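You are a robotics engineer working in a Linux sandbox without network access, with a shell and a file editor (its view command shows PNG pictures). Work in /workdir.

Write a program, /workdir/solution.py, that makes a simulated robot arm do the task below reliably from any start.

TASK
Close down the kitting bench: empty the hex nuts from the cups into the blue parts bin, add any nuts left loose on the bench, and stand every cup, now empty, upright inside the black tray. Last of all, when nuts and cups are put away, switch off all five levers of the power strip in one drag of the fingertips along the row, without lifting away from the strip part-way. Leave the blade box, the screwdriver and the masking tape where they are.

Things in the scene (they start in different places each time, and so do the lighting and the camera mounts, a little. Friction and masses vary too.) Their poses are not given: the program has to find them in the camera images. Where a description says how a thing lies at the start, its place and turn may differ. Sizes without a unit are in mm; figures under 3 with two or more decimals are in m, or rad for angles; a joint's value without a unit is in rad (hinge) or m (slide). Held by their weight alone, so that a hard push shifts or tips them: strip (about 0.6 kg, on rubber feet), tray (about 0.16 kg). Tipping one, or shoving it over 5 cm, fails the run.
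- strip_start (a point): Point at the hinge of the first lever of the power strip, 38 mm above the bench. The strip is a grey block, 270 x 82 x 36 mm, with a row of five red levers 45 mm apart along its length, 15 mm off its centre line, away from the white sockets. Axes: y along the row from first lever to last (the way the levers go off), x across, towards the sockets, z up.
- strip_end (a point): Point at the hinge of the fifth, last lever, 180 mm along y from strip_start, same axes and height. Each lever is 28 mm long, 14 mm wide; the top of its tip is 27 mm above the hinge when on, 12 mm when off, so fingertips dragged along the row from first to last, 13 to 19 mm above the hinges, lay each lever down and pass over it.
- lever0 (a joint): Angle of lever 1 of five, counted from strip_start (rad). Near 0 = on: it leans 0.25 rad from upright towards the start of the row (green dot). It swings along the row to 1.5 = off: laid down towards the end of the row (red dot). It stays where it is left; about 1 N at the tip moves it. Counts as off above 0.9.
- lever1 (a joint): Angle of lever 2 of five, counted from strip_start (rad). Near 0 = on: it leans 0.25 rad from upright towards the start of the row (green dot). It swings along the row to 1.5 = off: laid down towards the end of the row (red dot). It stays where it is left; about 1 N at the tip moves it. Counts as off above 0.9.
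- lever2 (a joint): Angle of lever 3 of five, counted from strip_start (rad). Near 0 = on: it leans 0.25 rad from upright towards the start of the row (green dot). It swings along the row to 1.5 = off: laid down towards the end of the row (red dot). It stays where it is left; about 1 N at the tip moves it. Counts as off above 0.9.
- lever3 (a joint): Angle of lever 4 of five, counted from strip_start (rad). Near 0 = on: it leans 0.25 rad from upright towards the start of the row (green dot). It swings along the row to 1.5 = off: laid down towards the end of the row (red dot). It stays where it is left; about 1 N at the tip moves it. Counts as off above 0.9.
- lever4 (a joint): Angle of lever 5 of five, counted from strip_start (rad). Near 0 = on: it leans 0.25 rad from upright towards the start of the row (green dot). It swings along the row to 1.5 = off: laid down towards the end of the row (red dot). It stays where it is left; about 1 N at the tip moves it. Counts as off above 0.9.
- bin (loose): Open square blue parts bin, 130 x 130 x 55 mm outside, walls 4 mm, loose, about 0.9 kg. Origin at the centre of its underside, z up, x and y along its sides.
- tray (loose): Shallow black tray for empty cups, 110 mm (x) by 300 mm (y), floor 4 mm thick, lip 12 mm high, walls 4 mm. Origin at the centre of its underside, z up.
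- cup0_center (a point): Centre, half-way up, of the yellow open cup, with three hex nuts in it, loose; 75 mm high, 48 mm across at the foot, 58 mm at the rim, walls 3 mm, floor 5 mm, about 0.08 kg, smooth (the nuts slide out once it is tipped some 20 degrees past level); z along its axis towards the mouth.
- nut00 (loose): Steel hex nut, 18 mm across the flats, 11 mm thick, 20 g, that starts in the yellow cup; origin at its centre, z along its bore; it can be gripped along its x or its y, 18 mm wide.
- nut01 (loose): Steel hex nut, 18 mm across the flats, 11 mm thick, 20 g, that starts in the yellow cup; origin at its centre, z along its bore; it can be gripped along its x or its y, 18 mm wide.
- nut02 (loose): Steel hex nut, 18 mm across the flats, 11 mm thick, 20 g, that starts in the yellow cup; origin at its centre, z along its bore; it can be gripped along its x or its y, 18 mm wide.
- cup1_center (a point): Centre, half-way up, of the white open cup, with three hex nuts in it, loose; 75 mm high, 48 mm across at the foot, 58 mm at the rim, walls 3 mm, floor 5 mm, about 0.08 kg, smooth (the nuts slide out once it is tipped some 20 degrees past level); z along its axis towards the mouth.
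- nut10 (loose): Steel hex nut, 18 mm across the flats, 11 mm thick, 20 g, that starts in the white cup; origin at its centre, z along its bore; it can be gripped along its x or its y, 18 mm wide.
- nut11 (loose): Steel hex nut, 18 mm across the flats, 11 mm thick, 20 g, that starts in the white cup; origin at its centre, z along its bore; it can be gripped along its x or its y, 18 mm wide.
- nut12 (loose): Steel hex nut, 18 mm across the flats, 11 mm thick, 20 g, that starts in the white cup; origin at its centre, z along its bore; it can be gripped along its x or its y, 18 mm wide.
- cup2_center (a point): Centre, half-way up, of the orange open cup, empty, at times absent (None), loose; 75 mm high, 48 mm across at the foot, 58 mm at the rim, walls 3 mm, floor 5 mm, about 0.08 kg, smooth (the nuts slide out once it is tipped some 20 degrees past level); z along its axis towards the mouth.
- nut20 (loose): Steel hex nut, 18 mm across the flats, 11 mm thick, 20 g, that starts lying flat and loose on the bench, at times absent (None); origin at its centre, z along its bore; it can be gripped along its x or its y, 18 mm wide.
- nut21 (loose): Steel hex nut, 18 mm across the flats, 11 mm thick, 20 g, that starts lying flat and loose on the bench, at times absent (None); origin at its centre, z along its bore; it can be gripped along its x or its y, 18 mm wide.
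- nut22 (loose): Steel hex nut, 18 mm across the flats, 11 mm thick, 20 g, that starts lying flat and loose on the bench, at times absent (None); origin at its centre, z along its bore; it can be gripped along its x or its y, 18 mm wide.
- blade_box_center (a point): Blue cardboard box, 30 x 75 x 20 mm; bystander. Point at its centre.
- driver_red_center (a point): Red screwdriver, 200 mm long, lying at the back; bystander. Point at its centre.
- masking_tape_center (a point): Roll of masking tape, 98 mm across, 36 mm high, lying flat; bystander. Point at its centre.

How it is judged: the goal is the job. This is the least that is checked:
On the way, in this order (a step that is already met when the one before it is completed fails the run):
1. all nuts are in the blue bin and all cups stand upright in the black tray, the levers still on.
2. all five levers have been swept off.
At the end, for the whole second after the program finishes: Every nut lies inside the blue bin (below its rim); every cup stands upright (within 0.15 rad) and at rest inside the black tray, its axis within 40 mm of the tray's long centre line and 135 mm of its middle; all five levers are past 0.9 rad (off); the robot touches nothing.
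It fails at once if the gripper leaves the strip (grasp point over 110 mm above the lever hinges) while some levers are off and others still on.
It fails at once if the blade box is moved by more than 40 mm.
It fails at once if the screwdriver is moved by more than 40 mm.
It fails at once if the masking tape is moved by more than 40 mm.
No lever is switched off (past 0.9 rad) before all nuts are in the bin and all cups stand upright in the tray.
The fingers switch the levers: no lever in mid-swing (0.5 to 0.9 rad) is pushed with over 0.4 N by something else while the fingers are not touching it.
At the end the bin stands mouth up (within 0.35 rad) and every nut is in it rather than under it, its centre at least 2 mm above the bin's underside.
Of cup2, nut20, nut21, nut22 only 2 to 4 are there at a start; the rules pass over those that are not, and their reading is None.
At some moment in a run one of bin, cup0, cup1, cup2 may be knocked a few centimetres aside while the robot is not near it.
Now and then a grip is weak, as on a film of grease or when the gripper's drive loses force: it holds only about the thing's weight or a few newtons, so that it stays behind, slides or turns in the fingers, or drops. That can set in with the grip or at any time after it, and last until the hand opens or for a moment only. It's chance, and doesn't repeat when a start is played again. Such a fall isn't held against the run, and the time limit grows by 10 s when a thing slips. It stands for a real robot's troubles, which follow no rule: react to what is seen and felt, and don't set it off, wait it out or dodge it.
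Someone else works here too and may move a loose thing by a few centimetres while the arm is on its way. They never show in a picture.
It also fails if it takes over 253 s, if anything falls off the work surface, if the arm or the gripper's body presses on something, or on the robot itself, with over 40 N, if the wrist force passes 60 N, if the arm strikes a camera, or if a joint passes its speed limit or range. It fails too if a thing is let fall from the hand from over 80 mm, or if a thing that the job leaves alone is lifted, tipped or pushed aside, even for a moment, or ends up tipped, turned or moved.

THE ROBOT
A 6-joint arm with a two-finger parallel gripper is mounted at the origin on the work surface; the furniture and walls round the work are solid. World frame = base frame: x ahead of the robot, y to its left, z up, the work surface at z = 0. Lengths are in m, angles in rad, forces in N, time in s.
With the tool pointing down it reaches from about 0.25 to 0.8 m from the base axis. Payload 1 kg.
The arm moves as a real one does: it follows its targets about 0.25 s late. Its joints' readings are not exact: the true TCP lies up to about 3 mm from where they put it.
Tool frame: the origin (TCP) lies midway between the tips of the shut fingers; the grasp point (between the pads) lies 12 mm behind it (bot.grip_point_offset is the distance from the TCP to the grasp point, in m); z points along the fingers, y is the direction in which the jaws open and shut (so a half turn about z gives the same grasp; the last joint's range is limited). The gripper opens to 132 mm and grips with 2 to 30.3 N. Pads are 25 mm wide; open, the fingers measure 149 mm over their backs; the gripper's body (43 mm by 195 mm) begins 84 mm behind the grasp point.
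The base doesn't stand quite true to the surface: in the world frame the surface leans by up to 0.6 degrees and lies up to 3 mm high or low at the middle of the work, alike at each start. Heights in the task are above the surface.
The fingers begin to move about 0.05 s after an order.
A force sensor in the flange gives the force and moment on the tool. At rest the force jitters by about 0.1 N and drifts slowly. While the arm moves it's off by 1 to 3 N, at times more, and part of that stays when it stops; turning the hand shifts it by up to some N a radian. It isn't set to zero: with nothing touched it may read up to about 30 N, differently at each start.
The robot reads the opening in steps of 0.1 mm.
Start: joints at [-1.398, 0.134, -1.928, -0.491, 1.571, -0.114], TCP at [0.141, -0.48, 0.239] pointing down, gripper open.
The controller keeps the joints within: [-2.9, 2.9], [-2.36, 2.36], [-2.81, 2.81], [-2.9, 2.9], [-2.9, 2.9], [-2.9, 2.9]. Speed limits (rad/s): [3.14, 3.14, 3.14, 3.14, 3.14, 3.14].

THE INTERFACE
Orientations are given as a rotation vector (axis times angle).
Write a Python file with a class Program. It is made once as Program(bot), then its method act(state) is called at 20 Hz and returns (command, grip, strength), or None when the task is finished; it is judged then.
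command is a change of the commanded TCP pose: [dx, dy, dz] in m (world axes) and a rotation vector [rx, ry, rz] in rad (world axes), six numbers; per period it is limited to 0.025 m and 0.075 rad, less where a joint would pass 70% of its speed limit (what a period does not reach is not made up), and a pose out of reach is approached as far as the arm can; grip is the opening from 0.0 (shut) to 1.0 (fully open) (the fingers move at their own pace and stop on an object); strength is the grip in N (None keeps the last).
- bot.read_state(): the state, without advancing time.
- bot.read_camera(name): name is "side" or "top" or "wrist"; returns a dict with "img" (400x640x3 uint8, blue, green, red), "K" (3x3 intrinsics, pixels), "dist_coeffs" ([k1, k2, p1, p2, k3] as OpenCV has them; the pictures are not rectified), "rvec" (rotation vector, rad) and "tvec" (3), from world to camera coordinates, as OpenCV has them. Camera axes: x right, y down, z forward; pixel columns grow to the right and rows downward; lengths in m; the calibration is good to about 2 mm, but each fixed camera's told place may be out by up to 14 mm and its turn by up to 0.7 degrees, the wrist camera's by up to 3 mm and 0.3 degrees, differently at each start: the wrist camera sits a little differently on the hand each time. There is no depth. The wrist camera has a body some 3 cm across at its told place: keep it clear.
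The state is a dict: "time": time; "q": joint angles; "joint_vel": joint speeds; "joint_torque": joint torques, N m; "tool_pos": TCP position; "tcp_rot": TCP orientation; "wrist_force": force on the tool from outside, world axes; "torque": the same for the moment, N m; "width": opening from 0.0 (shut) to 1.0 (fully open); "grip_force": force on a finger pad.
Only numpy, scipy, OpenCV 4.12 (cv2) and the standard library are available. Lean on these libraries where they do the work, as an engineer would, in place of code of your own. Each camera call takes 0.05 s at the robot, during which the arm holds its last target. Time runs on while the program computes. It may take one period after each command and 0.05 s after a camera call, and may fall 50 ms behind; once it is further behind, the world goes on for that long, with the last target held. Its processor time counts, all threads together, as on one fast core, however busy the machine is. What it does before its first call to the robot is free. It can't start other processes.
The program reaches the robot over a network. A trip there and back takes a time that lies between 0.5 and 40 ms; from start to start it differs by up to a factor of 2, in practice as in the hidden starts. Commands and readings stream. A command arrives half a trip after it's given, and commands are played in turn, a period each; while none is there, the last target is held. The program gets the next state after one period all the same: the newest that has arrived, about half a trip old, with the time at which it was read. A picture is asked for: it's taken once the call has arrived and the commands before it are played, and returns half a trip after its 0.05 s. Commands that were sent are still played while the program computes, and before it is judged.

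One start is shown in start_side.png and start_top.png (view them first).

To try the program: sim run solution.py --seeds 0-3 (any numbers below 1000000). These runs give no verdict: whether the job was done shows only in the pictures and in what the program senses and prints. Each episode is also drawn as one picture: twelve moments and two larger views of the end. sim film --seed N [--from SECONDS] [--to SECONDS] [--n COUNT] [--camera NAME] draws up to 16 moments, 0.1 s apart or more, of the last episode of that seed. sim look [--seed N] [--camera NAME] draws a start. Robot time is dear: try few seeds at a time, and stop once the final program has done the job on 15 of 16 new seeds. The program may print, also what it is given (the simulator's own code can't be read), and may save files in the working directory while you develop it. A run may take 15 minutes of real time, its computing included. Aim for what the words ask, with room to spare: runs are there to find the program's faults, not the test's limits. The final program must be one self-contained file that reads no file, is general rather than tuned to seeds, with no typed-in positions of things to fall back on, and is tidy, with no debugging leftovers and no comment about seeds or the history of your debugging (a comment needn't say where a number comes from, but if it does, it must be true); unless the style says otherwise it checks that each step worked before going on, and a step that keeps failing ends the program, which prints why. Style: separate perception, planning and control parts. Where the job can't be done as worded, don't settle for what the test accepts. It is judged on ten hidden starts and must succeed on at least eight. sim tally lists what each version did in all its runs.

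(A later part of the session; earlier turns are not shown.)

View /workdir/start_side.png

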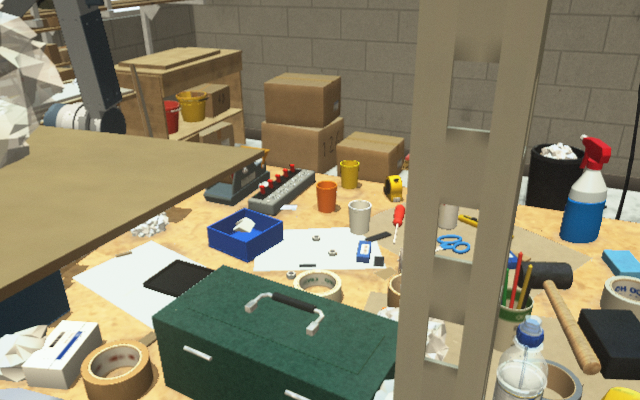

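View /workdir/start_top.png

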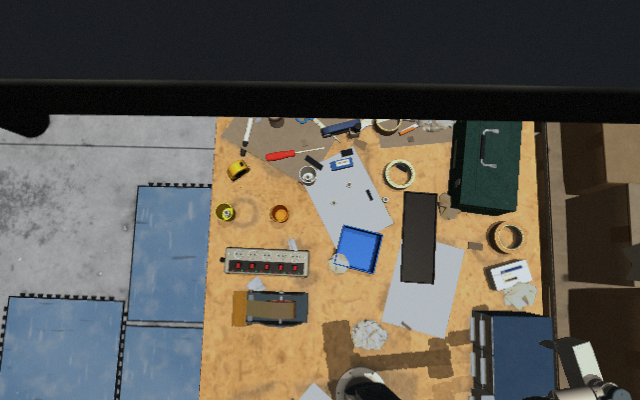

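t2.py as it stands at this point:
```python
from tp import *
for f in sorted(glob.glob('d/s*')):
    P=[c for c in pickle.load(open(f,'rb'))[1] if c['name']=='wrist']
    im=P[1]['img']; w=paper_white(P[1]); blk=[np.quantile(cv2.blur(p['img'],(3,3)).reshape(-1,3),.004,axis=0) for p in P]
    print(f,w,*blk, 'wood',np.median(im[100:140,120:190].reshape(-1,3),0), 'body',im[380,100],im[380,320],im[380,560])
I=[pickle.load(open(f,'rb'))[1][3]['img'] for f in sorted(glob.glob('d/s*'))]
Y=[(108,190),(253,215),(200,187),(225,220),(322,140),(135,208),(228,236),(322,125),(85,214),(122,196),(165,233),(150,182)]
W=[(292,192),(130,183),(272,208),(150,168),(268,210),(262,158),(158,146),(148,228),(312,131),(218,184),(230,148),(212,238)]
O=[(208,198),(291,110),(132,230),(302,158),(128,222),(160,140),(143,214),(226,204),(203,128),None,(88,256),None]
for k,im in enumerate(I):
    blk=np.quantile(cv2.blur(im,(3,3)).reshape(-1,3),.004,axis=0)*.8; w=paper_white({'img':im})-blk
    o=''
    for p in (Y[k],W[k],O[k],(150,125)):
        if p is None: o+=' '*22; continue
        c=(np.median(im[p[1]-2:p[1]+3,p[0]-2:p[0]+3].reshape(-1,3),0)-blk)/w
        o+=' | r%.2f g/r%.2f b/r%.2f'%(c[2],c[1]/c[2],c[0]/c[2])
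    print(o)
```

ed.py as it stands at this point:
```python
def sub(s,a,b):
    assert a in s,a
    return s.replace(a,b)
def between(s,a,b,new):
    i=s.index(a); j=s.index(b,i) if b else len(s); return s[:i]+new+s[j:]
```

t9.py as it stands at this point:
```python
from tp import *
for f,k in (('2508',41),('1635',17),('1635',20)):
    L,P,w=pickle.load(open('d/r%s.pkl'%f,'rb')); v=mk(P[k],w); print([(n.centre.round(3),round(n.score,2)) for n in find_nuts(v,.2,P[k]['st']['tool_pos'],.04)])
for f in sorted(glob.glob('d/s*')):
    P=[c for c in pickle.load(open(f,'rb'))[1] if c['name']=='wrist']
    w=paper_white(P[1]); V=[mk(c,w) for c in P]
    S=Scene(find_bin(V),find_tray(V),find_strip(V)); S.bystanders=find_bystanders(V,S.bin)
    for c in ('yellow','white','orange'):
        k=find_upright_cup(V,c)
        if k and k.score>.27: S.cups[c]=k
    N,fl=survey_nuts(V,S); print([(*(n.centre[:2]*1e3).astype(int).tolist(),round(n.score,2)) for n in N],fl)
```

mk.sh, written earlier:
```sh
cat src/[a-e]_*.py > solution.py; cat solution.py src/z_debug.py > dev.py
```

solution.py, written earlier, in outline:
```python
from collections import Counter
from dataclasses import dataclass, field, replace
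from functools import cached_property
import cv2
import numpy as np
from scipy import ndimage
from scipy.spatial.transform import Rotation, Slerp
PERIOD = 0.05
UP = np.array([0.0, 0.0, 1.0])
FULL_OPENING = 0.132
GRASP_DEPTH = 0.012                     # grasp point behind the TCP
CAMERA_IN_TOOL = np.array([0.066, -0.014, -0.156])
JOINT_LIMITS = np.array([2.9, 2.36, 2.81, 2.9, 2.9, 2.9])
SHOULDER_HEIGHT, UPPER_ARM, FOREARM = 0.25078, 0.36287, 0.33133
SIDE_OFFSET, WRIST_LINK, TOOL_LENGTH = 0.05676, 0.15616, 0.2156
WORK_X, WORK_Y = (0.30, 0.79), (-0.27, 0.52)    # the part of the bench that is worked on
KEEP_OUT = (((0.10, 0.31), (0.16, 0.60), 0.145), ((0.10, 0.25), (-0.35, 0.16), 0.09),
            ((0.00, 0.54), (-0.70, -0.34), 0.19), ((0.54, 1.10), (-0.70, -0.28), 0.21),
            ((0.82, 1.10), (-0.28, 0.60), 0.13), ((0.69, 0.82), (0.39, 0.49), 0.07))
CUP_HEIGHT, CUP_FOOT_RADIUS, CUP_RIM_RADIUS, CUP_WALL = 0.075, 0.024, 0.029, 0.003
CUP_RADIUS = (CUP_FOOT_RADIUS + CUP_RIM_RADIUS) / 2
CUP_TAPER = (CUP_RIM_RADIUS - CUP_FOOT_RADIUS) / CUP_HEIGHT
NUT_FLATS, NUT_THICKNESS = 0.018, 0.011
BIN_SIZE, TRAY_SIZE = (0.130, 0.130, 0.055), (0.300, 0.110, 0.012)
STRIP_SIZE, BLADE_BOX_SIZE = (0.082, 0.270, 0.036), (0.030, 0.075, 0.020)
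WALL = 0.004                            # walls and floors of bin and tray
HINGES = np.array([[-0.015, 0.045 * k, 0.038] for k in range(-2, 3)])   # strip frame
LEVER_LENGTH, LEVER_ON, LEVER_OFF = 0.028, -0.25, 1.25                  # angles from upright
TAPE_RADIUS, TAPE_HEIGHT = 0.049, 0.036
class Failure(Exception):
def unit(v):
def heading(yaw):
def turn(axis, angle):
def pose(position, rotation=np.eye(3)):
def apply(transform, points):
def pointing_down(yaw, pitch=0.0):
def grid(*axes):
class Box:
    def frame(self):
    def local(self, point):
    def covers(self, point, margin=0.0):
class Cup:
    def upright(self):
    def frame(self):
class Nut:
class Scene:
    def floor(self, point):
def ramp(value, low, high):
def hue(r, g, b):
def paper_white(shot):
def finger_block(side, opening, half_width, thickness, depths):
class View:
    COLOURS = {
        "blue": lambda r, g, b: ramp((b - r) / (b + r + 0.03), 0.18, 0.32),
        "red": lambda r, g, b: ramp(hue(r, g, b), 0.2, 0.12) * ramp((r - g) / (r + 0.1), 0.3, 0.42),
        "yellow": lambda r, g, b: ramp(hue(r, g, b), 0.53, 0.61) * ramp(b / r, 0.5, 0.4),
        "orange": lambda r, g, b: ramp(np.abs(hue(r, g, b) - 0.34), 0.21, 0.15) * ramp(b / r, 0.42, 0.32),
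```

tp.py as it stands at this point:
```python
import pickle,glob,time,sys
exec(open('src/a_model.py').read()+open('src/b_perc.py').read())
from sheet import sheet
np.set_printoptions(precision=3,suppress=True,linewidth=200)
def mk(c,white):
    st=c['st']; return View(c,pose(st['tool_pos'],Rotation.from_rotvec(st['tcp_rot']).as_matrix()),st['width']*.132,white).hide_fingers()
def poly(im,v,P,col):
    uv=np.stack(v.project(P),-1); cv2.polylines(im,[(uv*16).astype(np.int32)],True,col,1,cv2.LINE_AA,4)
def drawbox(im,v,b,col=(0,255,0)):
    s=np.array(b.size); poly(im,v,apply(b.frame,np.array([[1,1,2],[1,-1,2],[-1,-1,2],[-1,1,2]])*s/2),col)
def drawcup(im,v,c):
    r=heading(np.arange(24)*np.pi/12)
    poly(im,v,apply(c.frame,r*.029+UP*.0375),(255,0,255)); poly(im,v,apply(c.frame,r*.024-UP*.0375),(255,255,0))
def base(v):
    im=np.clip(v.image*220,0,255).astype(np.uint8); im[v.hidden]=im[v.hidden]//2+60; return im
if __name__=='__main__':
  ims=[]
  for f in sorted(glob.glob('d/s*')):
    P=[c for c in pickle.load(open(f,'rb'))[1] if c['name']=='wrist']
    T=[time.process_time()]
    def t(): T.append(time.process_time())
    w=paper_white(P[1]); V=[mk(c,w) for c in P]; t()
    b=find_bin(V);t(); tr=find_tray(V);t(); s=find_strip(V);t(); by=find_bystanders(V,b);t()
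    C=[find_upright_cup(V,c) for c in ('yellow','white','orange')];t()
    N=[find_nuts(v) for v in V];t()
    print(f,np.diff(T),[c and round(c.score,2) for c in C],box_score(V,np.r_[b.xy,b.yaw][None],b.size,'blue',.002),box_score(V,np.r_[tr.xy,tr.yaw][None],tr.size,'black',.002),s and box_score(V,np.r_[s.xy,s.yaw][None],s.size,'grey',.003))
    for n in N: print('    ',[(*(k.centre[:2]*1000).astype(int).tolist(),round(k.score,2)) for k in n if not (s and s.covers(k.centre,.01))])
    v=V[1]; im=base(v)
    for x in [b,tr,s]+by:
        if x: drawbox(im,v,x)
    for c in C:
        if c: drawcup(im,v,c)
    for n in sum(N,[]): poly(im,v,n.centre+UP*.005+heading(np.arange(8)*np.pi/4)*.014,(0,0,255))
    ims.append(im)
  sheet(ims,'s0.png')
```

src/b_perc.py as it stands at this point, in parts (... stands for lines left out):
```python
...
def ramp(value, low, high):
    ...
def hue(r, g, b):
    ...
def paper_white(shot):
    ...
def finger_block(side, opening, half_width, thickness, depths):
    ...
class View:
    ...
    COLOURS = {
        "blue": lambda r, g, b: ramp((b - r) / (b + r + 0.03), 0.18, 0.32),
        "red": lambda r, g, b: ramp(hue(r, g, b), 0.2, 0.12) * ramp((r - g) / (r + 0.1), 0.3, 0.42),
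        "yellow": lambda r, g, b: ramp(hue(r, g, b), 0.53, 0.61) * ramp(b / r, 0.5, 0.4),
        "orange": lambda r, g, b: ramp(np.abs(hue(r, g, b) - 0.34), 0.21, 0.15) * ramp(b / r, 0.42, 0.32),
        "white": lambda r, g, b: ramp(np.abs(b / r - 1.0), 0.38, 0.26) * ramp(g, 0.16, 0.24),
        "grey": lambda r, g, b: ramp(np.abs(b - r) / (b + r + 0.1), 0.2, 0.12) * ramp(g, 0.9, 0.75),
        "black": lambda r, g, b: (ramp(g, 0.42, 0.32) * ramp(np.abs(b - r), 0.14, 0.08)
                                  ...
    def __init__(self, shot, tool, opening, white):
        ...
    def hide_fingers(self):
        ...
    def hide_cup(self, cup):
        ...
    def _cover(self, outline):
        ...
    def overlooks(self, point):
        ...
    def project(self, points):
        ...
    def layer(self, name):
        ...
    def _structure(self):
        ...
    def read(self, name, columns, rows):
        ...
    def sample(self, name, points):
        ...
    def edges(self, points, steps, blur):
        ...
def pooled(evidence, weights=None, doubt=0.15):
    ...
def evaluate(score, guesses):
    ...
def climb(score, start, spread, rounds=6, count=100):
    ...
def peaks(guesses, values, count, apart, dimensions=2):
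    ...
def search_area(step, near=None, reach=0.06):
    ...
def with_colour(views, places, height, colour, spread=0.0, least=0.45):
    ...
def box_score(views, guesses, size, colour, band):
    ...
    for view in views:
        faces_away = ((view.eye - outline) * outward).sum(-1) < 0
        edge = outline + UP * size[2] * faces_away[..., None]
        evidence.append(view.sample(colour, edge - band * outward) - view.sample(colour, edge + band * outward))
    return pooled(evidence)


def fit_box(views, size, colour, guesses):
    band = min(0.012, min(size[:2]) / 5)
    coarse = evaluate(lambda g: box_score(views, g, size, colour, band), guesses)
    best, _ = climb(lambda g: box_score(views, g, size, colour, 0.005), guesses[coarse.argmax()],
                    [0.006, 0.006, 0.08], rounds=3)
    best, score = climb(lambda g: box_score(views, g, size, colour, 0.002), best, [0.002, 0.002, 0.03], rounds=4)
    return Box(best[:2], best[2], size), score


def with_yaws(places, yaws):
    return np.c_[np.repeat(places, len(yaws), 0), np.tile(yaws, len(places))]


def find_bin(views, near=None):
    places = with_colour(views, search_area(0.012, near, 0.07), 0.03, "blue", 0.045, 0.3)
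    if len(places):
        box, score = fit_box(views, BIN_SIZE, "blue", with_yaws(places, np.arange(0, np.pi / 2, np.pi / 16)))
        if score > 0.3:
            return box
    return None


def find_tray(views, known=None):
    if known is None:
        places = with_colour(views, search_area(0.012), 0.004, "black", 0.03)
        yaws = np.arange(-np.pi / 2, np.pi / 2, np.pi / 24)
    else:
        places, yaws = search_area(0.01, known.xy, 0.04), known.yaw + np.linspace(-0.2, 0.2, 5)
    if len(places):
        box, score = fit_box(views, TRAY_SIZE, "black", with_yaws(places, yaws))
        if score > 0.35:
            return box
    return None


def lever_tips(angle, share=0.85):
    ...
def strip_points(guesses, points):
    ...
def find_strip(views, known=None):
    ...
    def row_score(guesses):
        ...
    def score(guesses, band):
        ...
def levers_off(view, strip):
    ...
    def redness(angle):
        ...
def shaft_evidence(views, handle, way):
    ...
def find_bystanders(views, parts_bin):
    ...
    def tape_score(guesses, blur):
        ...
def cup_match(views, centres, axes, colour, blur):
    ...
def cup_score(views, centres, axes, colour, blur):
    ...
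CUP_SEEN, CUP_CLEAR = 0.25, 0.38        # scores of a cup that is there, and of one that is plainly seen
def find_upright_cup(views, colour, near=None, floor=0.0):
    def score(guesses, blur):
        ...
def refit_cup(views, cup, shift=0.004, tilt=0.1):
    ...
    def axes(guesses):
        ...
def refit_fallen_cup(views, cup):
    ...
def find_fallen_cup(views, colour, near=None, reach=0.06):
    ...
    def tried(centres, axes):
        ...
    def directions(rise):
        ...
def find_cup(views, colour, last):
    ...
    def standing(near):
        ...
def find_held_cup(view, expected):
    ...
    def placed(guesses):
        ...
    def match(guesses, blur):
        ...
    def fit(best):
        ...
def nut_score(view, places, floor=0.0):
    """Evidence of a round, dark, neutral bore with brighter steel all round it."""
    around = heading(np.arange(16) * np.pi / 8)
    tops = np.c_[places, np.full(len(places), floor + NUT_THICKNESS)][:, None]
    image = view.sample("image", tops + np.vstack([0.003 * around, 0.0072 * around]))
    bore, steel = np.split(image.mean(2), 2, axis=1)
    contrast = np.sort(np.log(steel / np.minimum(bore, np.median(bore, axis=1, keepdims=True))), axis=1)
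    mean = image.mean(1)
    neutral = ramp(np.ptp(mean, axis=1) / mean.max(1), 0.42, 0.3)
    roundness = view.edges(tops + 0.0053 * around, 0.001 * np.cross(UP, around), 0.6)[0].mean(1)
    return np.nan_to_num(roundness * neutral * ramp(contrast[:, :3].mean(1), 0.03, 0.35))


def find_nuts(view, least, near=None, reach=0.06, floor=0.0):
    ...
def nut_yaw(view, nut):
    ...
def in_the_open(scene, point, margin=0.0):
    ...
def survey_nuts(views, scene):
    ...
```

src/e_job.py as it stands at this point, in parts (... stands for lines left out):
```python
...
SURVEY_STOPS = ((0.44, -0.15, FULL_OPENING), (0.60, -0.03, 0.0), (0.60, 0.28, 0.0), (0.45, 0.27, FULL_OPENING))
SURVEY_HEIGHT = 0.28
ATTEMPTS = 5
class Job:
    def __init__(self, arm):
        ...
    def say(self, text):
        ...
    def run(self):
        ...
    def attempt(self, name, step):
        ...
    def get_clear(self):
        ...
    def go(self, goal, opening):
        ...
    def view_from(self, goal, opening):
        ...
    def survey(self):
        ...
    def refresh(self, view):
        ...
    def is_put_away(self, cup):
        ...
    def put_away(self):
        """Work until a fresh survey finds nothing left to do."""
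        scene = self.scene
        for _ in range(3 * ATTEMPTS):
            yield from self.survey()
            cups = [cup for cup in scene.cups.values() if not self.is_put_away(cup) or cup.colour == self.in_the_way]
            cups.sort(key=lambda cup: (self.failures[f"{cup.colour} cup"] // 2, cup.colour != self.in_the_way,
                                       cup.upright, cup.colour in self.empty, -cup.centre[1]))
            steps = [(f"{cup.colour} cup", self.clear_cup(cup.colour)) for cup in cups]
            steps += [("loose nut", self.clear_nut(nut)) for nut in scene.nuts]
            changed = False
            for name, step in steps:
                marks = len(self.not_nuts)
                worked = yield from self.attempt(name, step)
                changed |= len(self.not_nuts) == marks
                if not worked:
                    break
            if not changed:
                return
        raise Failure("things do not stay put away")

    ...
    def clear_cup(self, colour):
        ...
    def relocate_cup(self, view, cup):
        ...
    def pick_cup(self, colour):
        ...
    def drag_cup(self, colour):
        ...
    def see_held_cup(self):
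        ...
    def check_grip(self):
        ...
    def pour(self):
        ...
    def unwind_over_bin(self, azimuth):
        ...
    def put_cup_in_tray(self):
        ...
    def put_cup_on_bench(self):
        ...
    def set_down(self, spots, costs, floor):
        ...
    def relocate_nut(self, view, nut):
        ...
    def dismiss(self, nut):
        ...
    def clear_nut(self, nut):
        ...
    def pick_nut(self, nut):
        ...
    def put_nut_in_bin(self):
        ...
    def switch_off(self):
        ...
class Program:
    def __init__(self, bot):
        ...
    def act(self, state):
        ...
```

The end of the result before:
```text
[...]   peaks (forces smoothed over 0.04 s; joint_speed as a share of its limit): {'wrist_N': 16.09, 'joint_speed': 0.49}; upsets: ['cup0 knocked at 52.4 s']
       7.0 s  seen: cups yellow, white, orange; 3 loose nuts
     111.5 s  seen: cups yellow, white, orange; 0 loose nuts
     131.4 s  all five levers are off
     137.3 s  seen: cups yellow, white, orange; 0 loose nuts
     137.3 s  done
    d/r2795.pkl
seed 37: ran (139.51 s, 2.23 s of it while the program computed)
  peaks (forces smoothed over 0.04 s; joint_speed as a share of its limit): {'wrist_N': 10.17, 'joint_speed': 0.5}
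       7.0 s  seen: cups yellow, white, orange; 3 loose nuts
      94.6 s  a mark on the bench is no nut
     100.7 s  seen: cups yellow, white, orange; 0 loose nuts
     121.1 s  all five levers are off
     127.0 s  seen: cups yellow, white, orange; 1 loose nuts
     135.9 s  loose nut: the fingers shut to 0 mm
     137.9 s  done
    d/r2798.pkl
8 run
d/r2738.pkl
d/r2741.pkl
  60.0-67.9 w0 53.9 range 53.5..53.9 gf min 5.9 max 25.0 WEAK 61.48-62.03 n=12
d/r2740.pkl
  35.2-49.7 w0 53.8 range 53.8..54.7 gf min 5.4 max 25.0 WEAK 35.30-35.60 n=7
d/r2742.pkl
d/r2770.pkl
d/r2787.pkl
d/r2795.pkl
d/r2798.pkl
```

```bash
cd /workdir; cat > t2.py <<'E'
from tp import *
L,P,w=pickle.load(open('d/r2742.pkl','rb')); print(w)
V=[mk(c,w) for c in P[:4]]; ims=[]
for v in V[:2]: ims+=[base(v),cv2.merge([np.nan_to_num(v.layer(n))*255 for n in ('blue','black','red')]).astype('u1')]; print(v.image[150,340],v.image[100,340],v.image[200,450])
L,P,w=pickle.load(open('d/r2798.pkl','rb')); ims+=[c['img'] for c in P[-2:]]
sheet(ims,'s0.png',2)
E
python3 t2.py; grep "DBG nut" log.txt | tail -4
python3 - <<'E'
import pickle,glob,numpy as np
for f in sorted(glob.glob('/workdir/d/r27*.say')):
    for s in pickle.load(open(f,'rb')):
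        if s['text'].startswith('seen'): print(f[-13:-8],[(*(n['centre'][:2]*1e3).astype(int).tolist(),round(n['score'],2)) for n in s['scene']['nuts']])
E
```

View /workdir/s0.png

```text
[224. 224. 221.]
[0.114 0.11  0.106] [0.128 0.123 0.125] [0.58  0.836 1.014]
[0.863 0.886 0.889] [0.511 0.721 0.87 ] [0.475 0.699 0.856]
      70.2 s  DBG nut 0.69 [ 0.626 -0.053  0.005] [0.215 0.355 0.   ] 21
      80.9 s  DBG nut 0.72 [0.606 0.087 0.005] [1.756 0.052 0.   ] 9
      82.9 s  DBG nut 0.66 [0.607 0.087 0.005] [0.209 0.488 0.   ] 6
     129.1 s  DBG nut 0.34 [ 0.646 -0.014  0.005] [1.304 4.947 0.   ] 30
r2738 [(631, -63, 0.71), (666, -23, 0.71), (694, 113, 0.7), (379, 478, 0.46)]
r2738 []
r2738 []
r2740 [(693, 99, 0.66), (441, 430, 0.5)]
r2740 []
r2740 [(646, -13, 0.41)]
r2741 [(654, -6, 0.71), (671, 45, 0.69)]
r2741 []
r2741 []
r2770 [(669, -144, 0.65), (384, 482, 0.41)]
r2770 []
r2770 []
r2787 [(630, -5, 0.68), (595, -64, 0.68), (686, 102, 0.68), (387, 426, 0.41), (620, -16, 0.41)]
r2787 []
r2787 [(644, -14, 0.41)]
r2795 [(599, 133, 0.68), (545, 55, 0.66), (677, -70, 0.65)]
r2795 []
r2795 []
r2798 [(627, -55, 0.7), (604, 86, 0.7), (411, 512, 0.58)]
r2798 []
r2798 [(645, -19, 0.42)]
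```

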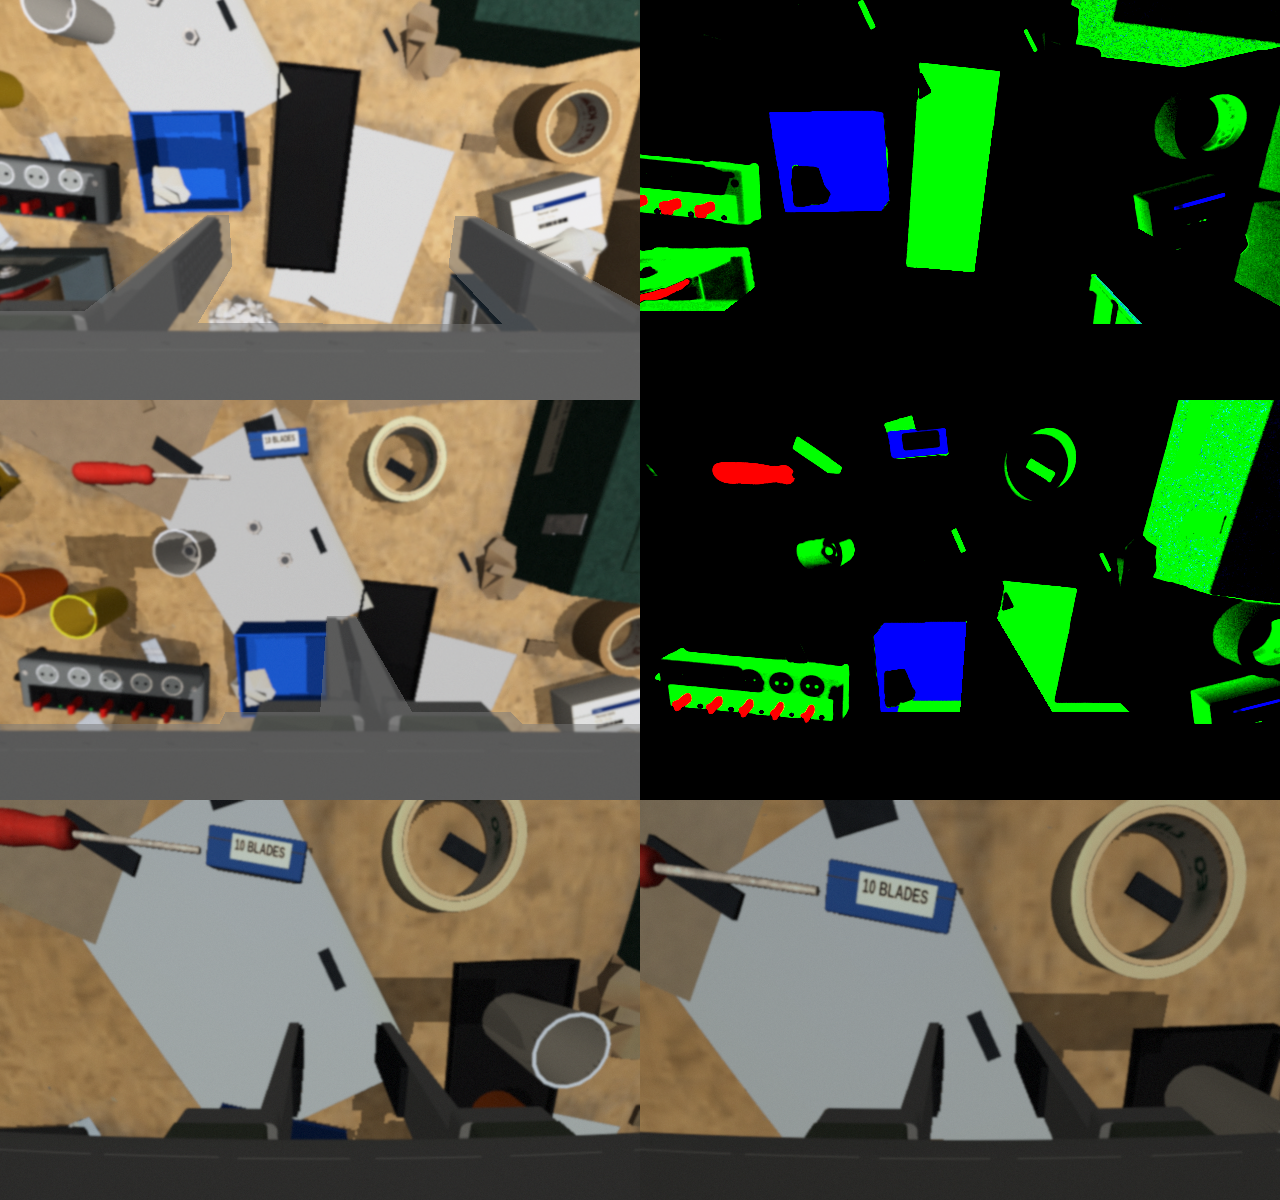

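```bash
cd /workdir; cat > t2.py <<'E'
from tp import *
L,P,w=pickle.load(open('d/r2742.pkl','rb')); V=[mk(c,w) for c in P[:4]]
places = with_colour(V, search_area(0.012), 0.004, "black", 0.03); G=with_yaws(places,np.arange(-np.pi / 2, np.pi / 2, np.pi / 24))
c=evaluate(lambda g: box_score(V,g,TRAY_SIZE,'black',.012),G)
for g in peaks(np.c_[G,c],c,4,.05):
    b,s=fit_box(V,TRAY_SIZE,'black',g[None,:3]); print(g,b,s,[box_score([v],np.r_[b.xy,b.yaw][None],TRAY_SIZE,'black',.002) for v in V])
rows=[]
for f in sorted(glob.glob('d/r27*.pkl'))+['d/r1999.pkl']:
    L,P,w=pickle.load(open(f,'rb'))
    for c in P:
        if c['st']['tcp_rot'][2]**2>1e-3 or c['st']['tool_pos'][0]<.53: continue
        v=mk(c,w)
        for n in find_nuts(v,.3,np.array([.64,.03]),.13):
            a=heading(np.arange(16)*np.pi/8); I=v.sample('brightness',(n.centre+UP*.0055)[None,None]+np.vstack([.003*a,.0072*a]))[0]
            k=np.sort(np.log(I[16:]/np.median(I[:16])))
            rows.append((n.score,np.median(k),k[0],np.median(I[:16]),*n.centre[:2],c['st']['tool_pos'][2]))
R=np.array(rows); m=(np.hypot(R[:,4]-.632,R[:,5]+.018)<.022)&(R[:,0]<.5)
print(R[m][:25]); print(np.quantile(R[R[:,0]>.55],[0,.02,.5,.98,1],axis=0)); print(R[np.hypot(R[:,4]-.568,R[:,5]+.087)<.006])
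E
python3 t2.py
```

```text
[ 0.428 -0.128 -0.131  0.865] Box(xy=array([ 0.425, -0.127]), yaw=np.float64(-0.1061713680202862), size=(0.3, 0.11, 0.012), round=False) 0.34240344941581535 [array([0.567]), array([0.546]), array([0.005]), array([0.099])]
[ 0.26   0.328 -1.571  0.498] Box(xy=array([0.255, 0.339]), yaw=np.float64(-1.5809435621566748), size=(0.3, 0.11, 0.012), round=False) 0.2841351909022178 [array([0.397]), array([0.]), array([0.]), array([0.363])]
[ 0.5   -0.14  -0.131  0.383] Box(xy=array([ 0.504, -0.135]), yaw=np.float64(-0.1573676507534328), size=(0.3, 0.11, 0.012), round=False) 0.13939325860206114 [array([0.144]), array([0.193]), array([0.102]), array([0.123])]
[ 0.344 -0.116 -0.131  0.372] Box(xy=array([ 0.347, -0.119]), yaw=np.float64(-0.11256900472382607), size=(0.3, 0.11, 0.012), round=False) 0.1255624389648437 [array([0.274]), array([0.]), array([0.026]), array([0.055])]
[[ 0.35   1.283 -0.086  0.193  0.645 -0.014  0.281]
 [ 0.325  1.336 -0.117  0.194  0.624 -0.026  0.281]
 [ 0.304  1.376 -0.084  0.158  0.642 -0.006  0.282]
 [ 0.319  1.322 -0.141  0.187  0.645 -0.014  0.28 ]
 [ 0.317  1.366 -0.133  0.163  0.643 -0.006  0.282]
 [ 0.349  1.335 -0.114  0.186  0.645 -0.014  0.28 ]
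 [ 0.319  1.347 -0.093  0.183  0.645 -0.014  0.281]
 [ 0.356  1.232 -0.453  0.237  0.648 -0.014  0.28 ]
 [ 0.329  1.401 -0.216  0.162  0.642 -0.007  0.282]
 [ 0.405  1.402 -0.128  0.177  0.646 -0.014  0.28 ]
 [ 0.351  1.384 -0.091  0.17   0.625 -0.026  0.28 ]
 [ 0.327  1.278 -0.365  0.231  0.648 -0.018  0.281]
 [ 0.321  1.405 -0.178  0.158  0.642 -0.013  0.281]
 [ 0.327  1.291 -0.224  0.194  0.647 -0.019  0.281]
 [ 0.325  1.436 -0.116  0.141  0.643 -0.013  0.281]
 [ 0.306  1.441 -0.048  0.139  0.643 -0.013  0.282]
 [ 0.394  1.353 -0.298  0.203  0.648 -0.018  0.28 ]
 [ 0.339  1.367 -0.248  0.185  0.627 -0.027  0.281]
 [ 0.307  1.19  -0.513  0.229  0.651 -0.014  0.281]
 [ 0.373  1.365 -0.224  0.187  0.645 -0.015  0.281]
 [ 0.348  1.322 -0.32   0.201  0.622 -0.026  0.281]
 [ 0.339  1.363 -0.206  0.169  0.642 -0.008  0.281]
 [ 0.3    1.364 -0.114  0.147  0.641 -0.009  0.282]
 [ 0.338  1.465 -0.082  0.155  0.644 -0.015  0.28 ]
 [ 0.327  1.31  -0.343  0.197  0.622 -0.027  0.28 ]]
[[ 0.553  0.477  0.223  0.086  0.52  -0.086  0.044]
 [ 0.572  0.543  0.275  0.1    0.526 -0.071  0.044]
 [ 0.67   0.82   0.714  0.346  0.629  0.01   0.107]
 [ 0.752  1.214  1.128  0.536  0.695  0.134  0.282]
 [ 0.757  1.329  1.239  0.617  0.704  0.162  0.282]]
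[[ 0.603  0.578  0.507  0.452  0.569 -0.086  0.281]
 [ 0.434  0.489  0.406  0.372  0.567 -0.082  0.281]
 [ 0.428  0.774  0.585  0.181  0.57  -0.088  0.106]
 [ 0.53   0.716  0.235  0.414  0.568 -0.088  0.044]]
```

```bash
cd /workdir; python3 - <<'E'
from ed import *
s=open('src/b_perc.py').read()
s=between(s,"    bore, steel = np.split","    mean = image.mean(1)",'''    bore, steel = (np.sort(level, axis=1)[:, :2].mean(1) for level in np.split(image.mean(2), 2, axis=1))
''')
s=sub(s,"ramp(contrast[:, :3].mean(1), 0.03, 0.35)","ramp(steel / bore, 1.03, 1.35)")
s=between(s,"def fit_box","def with_yaws",'''def fit_box(views, size, colour, guesses):
    """The best of the guesses, refined, and a score that allows for the views' disagreeing by a few mm."""
    def score(band):
        return lambda g: box_score(views, g, size, colour, band)

    start = guesses[evaluate(score(min(0.012, min(size[:2]) / 5)), guesses).argmax()]
    best, value = climb(score(0.006), start, [0.006, 0.006, 0.08], rounds=3)
    best, _ = climb(score(0.0025), best, [0.002, 0.002, 0.03], rounds=4)
    return Box(best[:2], best[2], size), value


''')
s=sub(s,"        if score > 0.3:\n            return box","        if score > 0.35:\n            return box")
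open('src/b_perc.py','w').write(s)
s=open('src/e_job.py').read()
s=sub(s,'''                changed |= len(self.not_nuts) == marks
''','''                changed |= not worked or len(self.not_nuts) == marks
''')
open('src/e_job.py','w').write(s)
E
sh mk.sh; OMP_NUM_THREADS=1 python3 t9.py; cat > t10.py <<'E'
from tp import *
import solution
for f in sorted(glob.glob('d/r2[1-9]*.pkl')):
    L,P,w=pickle.load(open(f,'rb')); Q=[c for c in P if abs(c['st']['tool_pos'][2]-.28)<.005]
    for V in ([mk(c,w) for c in Q[:4]],[mk(c,w) for c in Q[-4:]])[:1+(len(Q)>4)]:
        S=Scene(find_bin(V),find_tray(V),find_strip(V))
        sc=[b and round(float(box_score(V,np.r_[b.xy,b.yaw][None],b.size,c,.006)[0]),2) for b,c in ((S.bin,'blue'),(S.tray,'black'),(S.strip,'grey'))]
        if S.strip is None: S.strip=strip
        strip=S.strip
        if S.bin is None: print(f,sc); continue
        S.bystanders=find_bystanders(V,S.bin)
        for c in ('yellow','white','orange'):
            k=find_upright_cup(V,c)
            if k: sc.append(round(k.score,2))
            if k and k.score>.25: S.cups[c]=k
        N,fl=survey_nuts(V,S); print(f,sc,len(S.bystanders),[(*(n.centre[:2]*1e3).astype(int).tolist(),round(n.score,2)) for n in N],''.join(x[0] for x in fl))
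E
OMP_NUM_THREADS=1 python3 t10.py
```

```text
[(array([0.653, 0.152, 0.006]), 0.6)]
[(array([ 0.64 , -0.093,  0.006]), 0.66)]
[(array([0.696, 0.165, 0.006]), 0.63)]
[(569, -86, 0.59)] {'yellow', 'white'}
[(562, 124, 0.68), (557, 1, 0.67)] {'yellow', 'white'}
[(567, 10, 0.66), (600, 118, 0.65), (528, -45, 0.64)] {'yellow', 'white'}
[(680, 91, 0.7), (643, -66, 0.68), (701, -52, 0.67)] {'yellow', 'white'}
[(665, 64, 0.66), (651, -48, 0.65)] {'yellow', 'white'}
[(613, 130, 0.67), (540, 141, 0.66)] {'yellow', 'white'}
[(665, 112, 0.69), (657, 178, 0.68), (694, -15, 0.68)] {'yellow', 'white'}
[(713, 25, 0.69), (661, -75, 0.67), (765, 186, 0.42)] {'yellow', 'white'}
[(696, 111, 0.68), (683, -56, 0.65)] {'yellow', 'white'}
[(694, -20, 0.67), (575, 63, 0.65)] {'yellow', 'white'}
[(653, 152, 0.67), (713, 102, 0.67), (600, 70, 0.65)] {'white'}
[(689, -22, 0.64), (531, 0, 0.63), (516, -53, 0.61)] {'yellow', 'white'}
d/r2175.pkl [0.76, 0.88, 0.66, 0.46, 0.46, 0.45] 4 [(615, 129, 0.71), (542, 139, 0.68)] yw
d/r2175.pkl [0.78, 0.73, 0.28, 0.44, 0.41, 0.48] 4 [] 
d/r2176.pkl [0.96, 0.87, 0.72, 0.49, 0.49, 0.48] 4 [(556, 0, 0.7), (564, 121, 0.69), (498, 496, 0.55)] yw
d/r2176.pkl [0.96, 0.8, 0.33, 0.48, 0.55, 0.49] 4 [] 
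d/r2216.pkl [0.92, 0.87, 0.8, 0.5, 0.46, 0.51] 4 [(679, 90, 0.7), (642, -66, 0.69), (699, -51, 0.67), (465, 441, 0.47)] yw
d/r2216.pkl [0.92, 0.73, 0.28, 0.47, 0.54, 0.49] 4 [(468, 449, 0.5)] 
d/r2238.pkl [0.96, 0.86, 0.64, 0.43, 0.44, 0.46] 4 [(604, 118, 0.69), (571, 8, 0.68), (531, -46, 0.68), (430, 488, 0.49)] yw
d/r2238.pkl [0.9, 0.71, 0.16, 0.48, 0.42, 0.46] 4 [(430, 493, 0.47)] 
d/r2297.pkl [0.87, 0.76, 0.74, 0.46, 0.37, 0.42] 4 [(698, 112, 0.68), (681, -56, 0.63), (458, 401, 0.45)] yw
d/r2297.pkl [0.91, 0.7, 0.74, 0.12, 0.37, 0.47] 4 [(698, 112, 0.68), (681, -56, 0.64), (458, 401, 0.44)] 
d/r2298.pkl [0.66, 0.87, 0.66, 0.45, 0.43] 4 [(580, 62, 0.68), (693, -20, 0.66)] yw
d/r2298.pkl [0.64, 0.86, 0.67, 0.12, 0.16] 4 [(579, 61, 0.68), (693, -20, 0.67)] 
d/r2300.pkl [0.9, 0.79, 0.69, 0.48, 0.45, 0.47] 4 [(712, 25, 0.7), (660, -76, 0.66), (422, 403, 0.42), (764, 187, 0.42)] yw
d/r2300.pkl [0.95, 0.41, 0.39, 0.47, 0.46, 0.49] 4 [(423, 410, 0.42), (764, 187, 0.4)] 
d/r2301.pkl [0.84, 0.88, 0.68, 0.48, 0.46, 0.48] 4 [(654, 176, 0.69), (665, 111, 0.68), (693, -15, 0.67)] yw
d/r2301.pkl [0.83, 0.67, 0.27, 0.39, 0.51, 0.41] 4 [] 
d/r2504.pkl [0.89, 0.76, 0.75, 0.46, 0.37, 0.42] 4 [(698, 112, 0.68), (681, -56, 0.63), (462, 401, 0.42)] yw
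d/r2504.pkl [0.94, 0.71, 0.75, 0.16, 0.37, 0.46] 4 [(698, 112, 0.68), (681, -56, 0.63), (458, 401, 0.43)] 
d/r2506.pkl [0.66, 0.87, 0.66, 0.45, 0.43] 4 [(580, 62, 0.68), (693, -20, 0.66)] yw
d/r2506.pkl [0.74, 0.77, 0.14, 0.51, 0.39] 4 [] 
d/r2508.pkl [0.91, 0.85, 0.72, 0.43, 0.47, 0.41] 4 [(652, 151, 0.69), (597, 68, 0.68), (714, 102, 0.68)] yw
d/r2508.pkl [0.93, 0.46, 0.38, 0.52, 0.47, 0.47] 4 [] 
d/r2510.pkl [0.98, 0.88, 0.77, 0.52, 0.53] 4 [(534, 0, 0.65), (688, -22, 0.64), (517, -55, 0.64), (440, 435, 0.4)] yw
d/r2510.pkl [0.96, 0.83, 0.23, 0.52, 0.4] 4 [(441, 440, 0.4)] 
d/r2645.pkl [0.66, 0.87, 0.66, 0.45, 0.43] 4 [(580, 62, 0.68), (693, -20, 0.66)] yw
d/r2645.pkl [0.6, 0.79, 0.64, 0.15, 0.39] 4 [(579, 61, 0.68), (693, -20, 0.66)] 
d/r2646.pkl [0.87, 0.76, 0.74, 0.46, 0.37, 0.42] 4 [(698, 112, 0.68), (681, -56, 0.63), (458, 401, 0.45)] yw
d/r2646.pkl [0.94, 0.69, 0.21, 0.47, 0.37, 0.47] 4 [] 
d/r2738.pkl [0.96, 0.79, 0.8, 0.45, 0.45, 0.52] 4 [(631, -63, 0.71), (666, -23, 0.71), (694, 113, 0.7), (379, 478, 0.46)] yw
d/r2738.pkl [0.96, 0.67, 0.41, 0.48, 0.56, 0.52] 4 [(380, 482, 0.48)] 
d/r2740.pkl [0.87, 0.87, 0.8, 0.48, 0.46, 0.47] 4 [(693, 99, 0.66), (441, 430, 0.5)] yw
d/r2740.pkl [0.86, 0.75, 0.53, 0.39, 0.52, 0.48] 4 [(438, 439, 0.5)] 
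d/r2741.pkl [0.95, 0.86, 0.74, 0.48, 0.49, 0.49] 4 [(654, -6, 0.71), (671, 45, 0.69)] yw
d/r2741.pkl [0.93, 0.79, 0.25, 0.51, 0.37, 0.44] 4 [] 
d/r2742.pkl [0.81, 0.64, 0.78, 0.47, 0.41, 0.46] 4 [(651, 68, 0.65), (612, 24, 0.64), (423, 436, 0.48)] w
d/r2770.pkl [0.87, 0.88, 0.77, 0.5, 0.39, 0.5] 4 [(669, -144, 0.65), (384, 482, 0.43)] yw
d/r2770.pkl [0.87, 0.78, 0.39, 0.44, 0.55, 0.47] 4 [(381, 489, 0.4)] 
d/r2787.pkl [0.76, 0.88, 0.87, 0.52, 0.46, 0.56] 4 [(630, -5, 0.68), (595, -64, 0.68), (686, 102, 0.68), (387, 426, 0.41)] yw
d/r2787.pkl [0.93, 0.79, 0.62, 0.42, 0.48, 0.51] 4 [(386, 432, 0.45)] 
d/r2795.pkl [0.87, 0.82, 0.51, 0.46, 0.48, 0.43] 4 [(599, 133, 0.68), (545, 55, 0.66), (677, -70, 0.65)] yw
d/r2795.pkl [0.87, 0.74, 0.39, 0.52, 0.39, 0.51] 4 [] 
d/r2798.pkl [0.86, 0.88, 0.56, 0.49, 0.47, 0.47] 4 [(627, -55, 0.7), (604, 86, 0.7), (411, 512, 0.58)] yw
d/r2798.pkl [0.86, 0.76, 0.45, 0.42, 0.53, 0.52] 4 [(412, 518, 0.6)]
```

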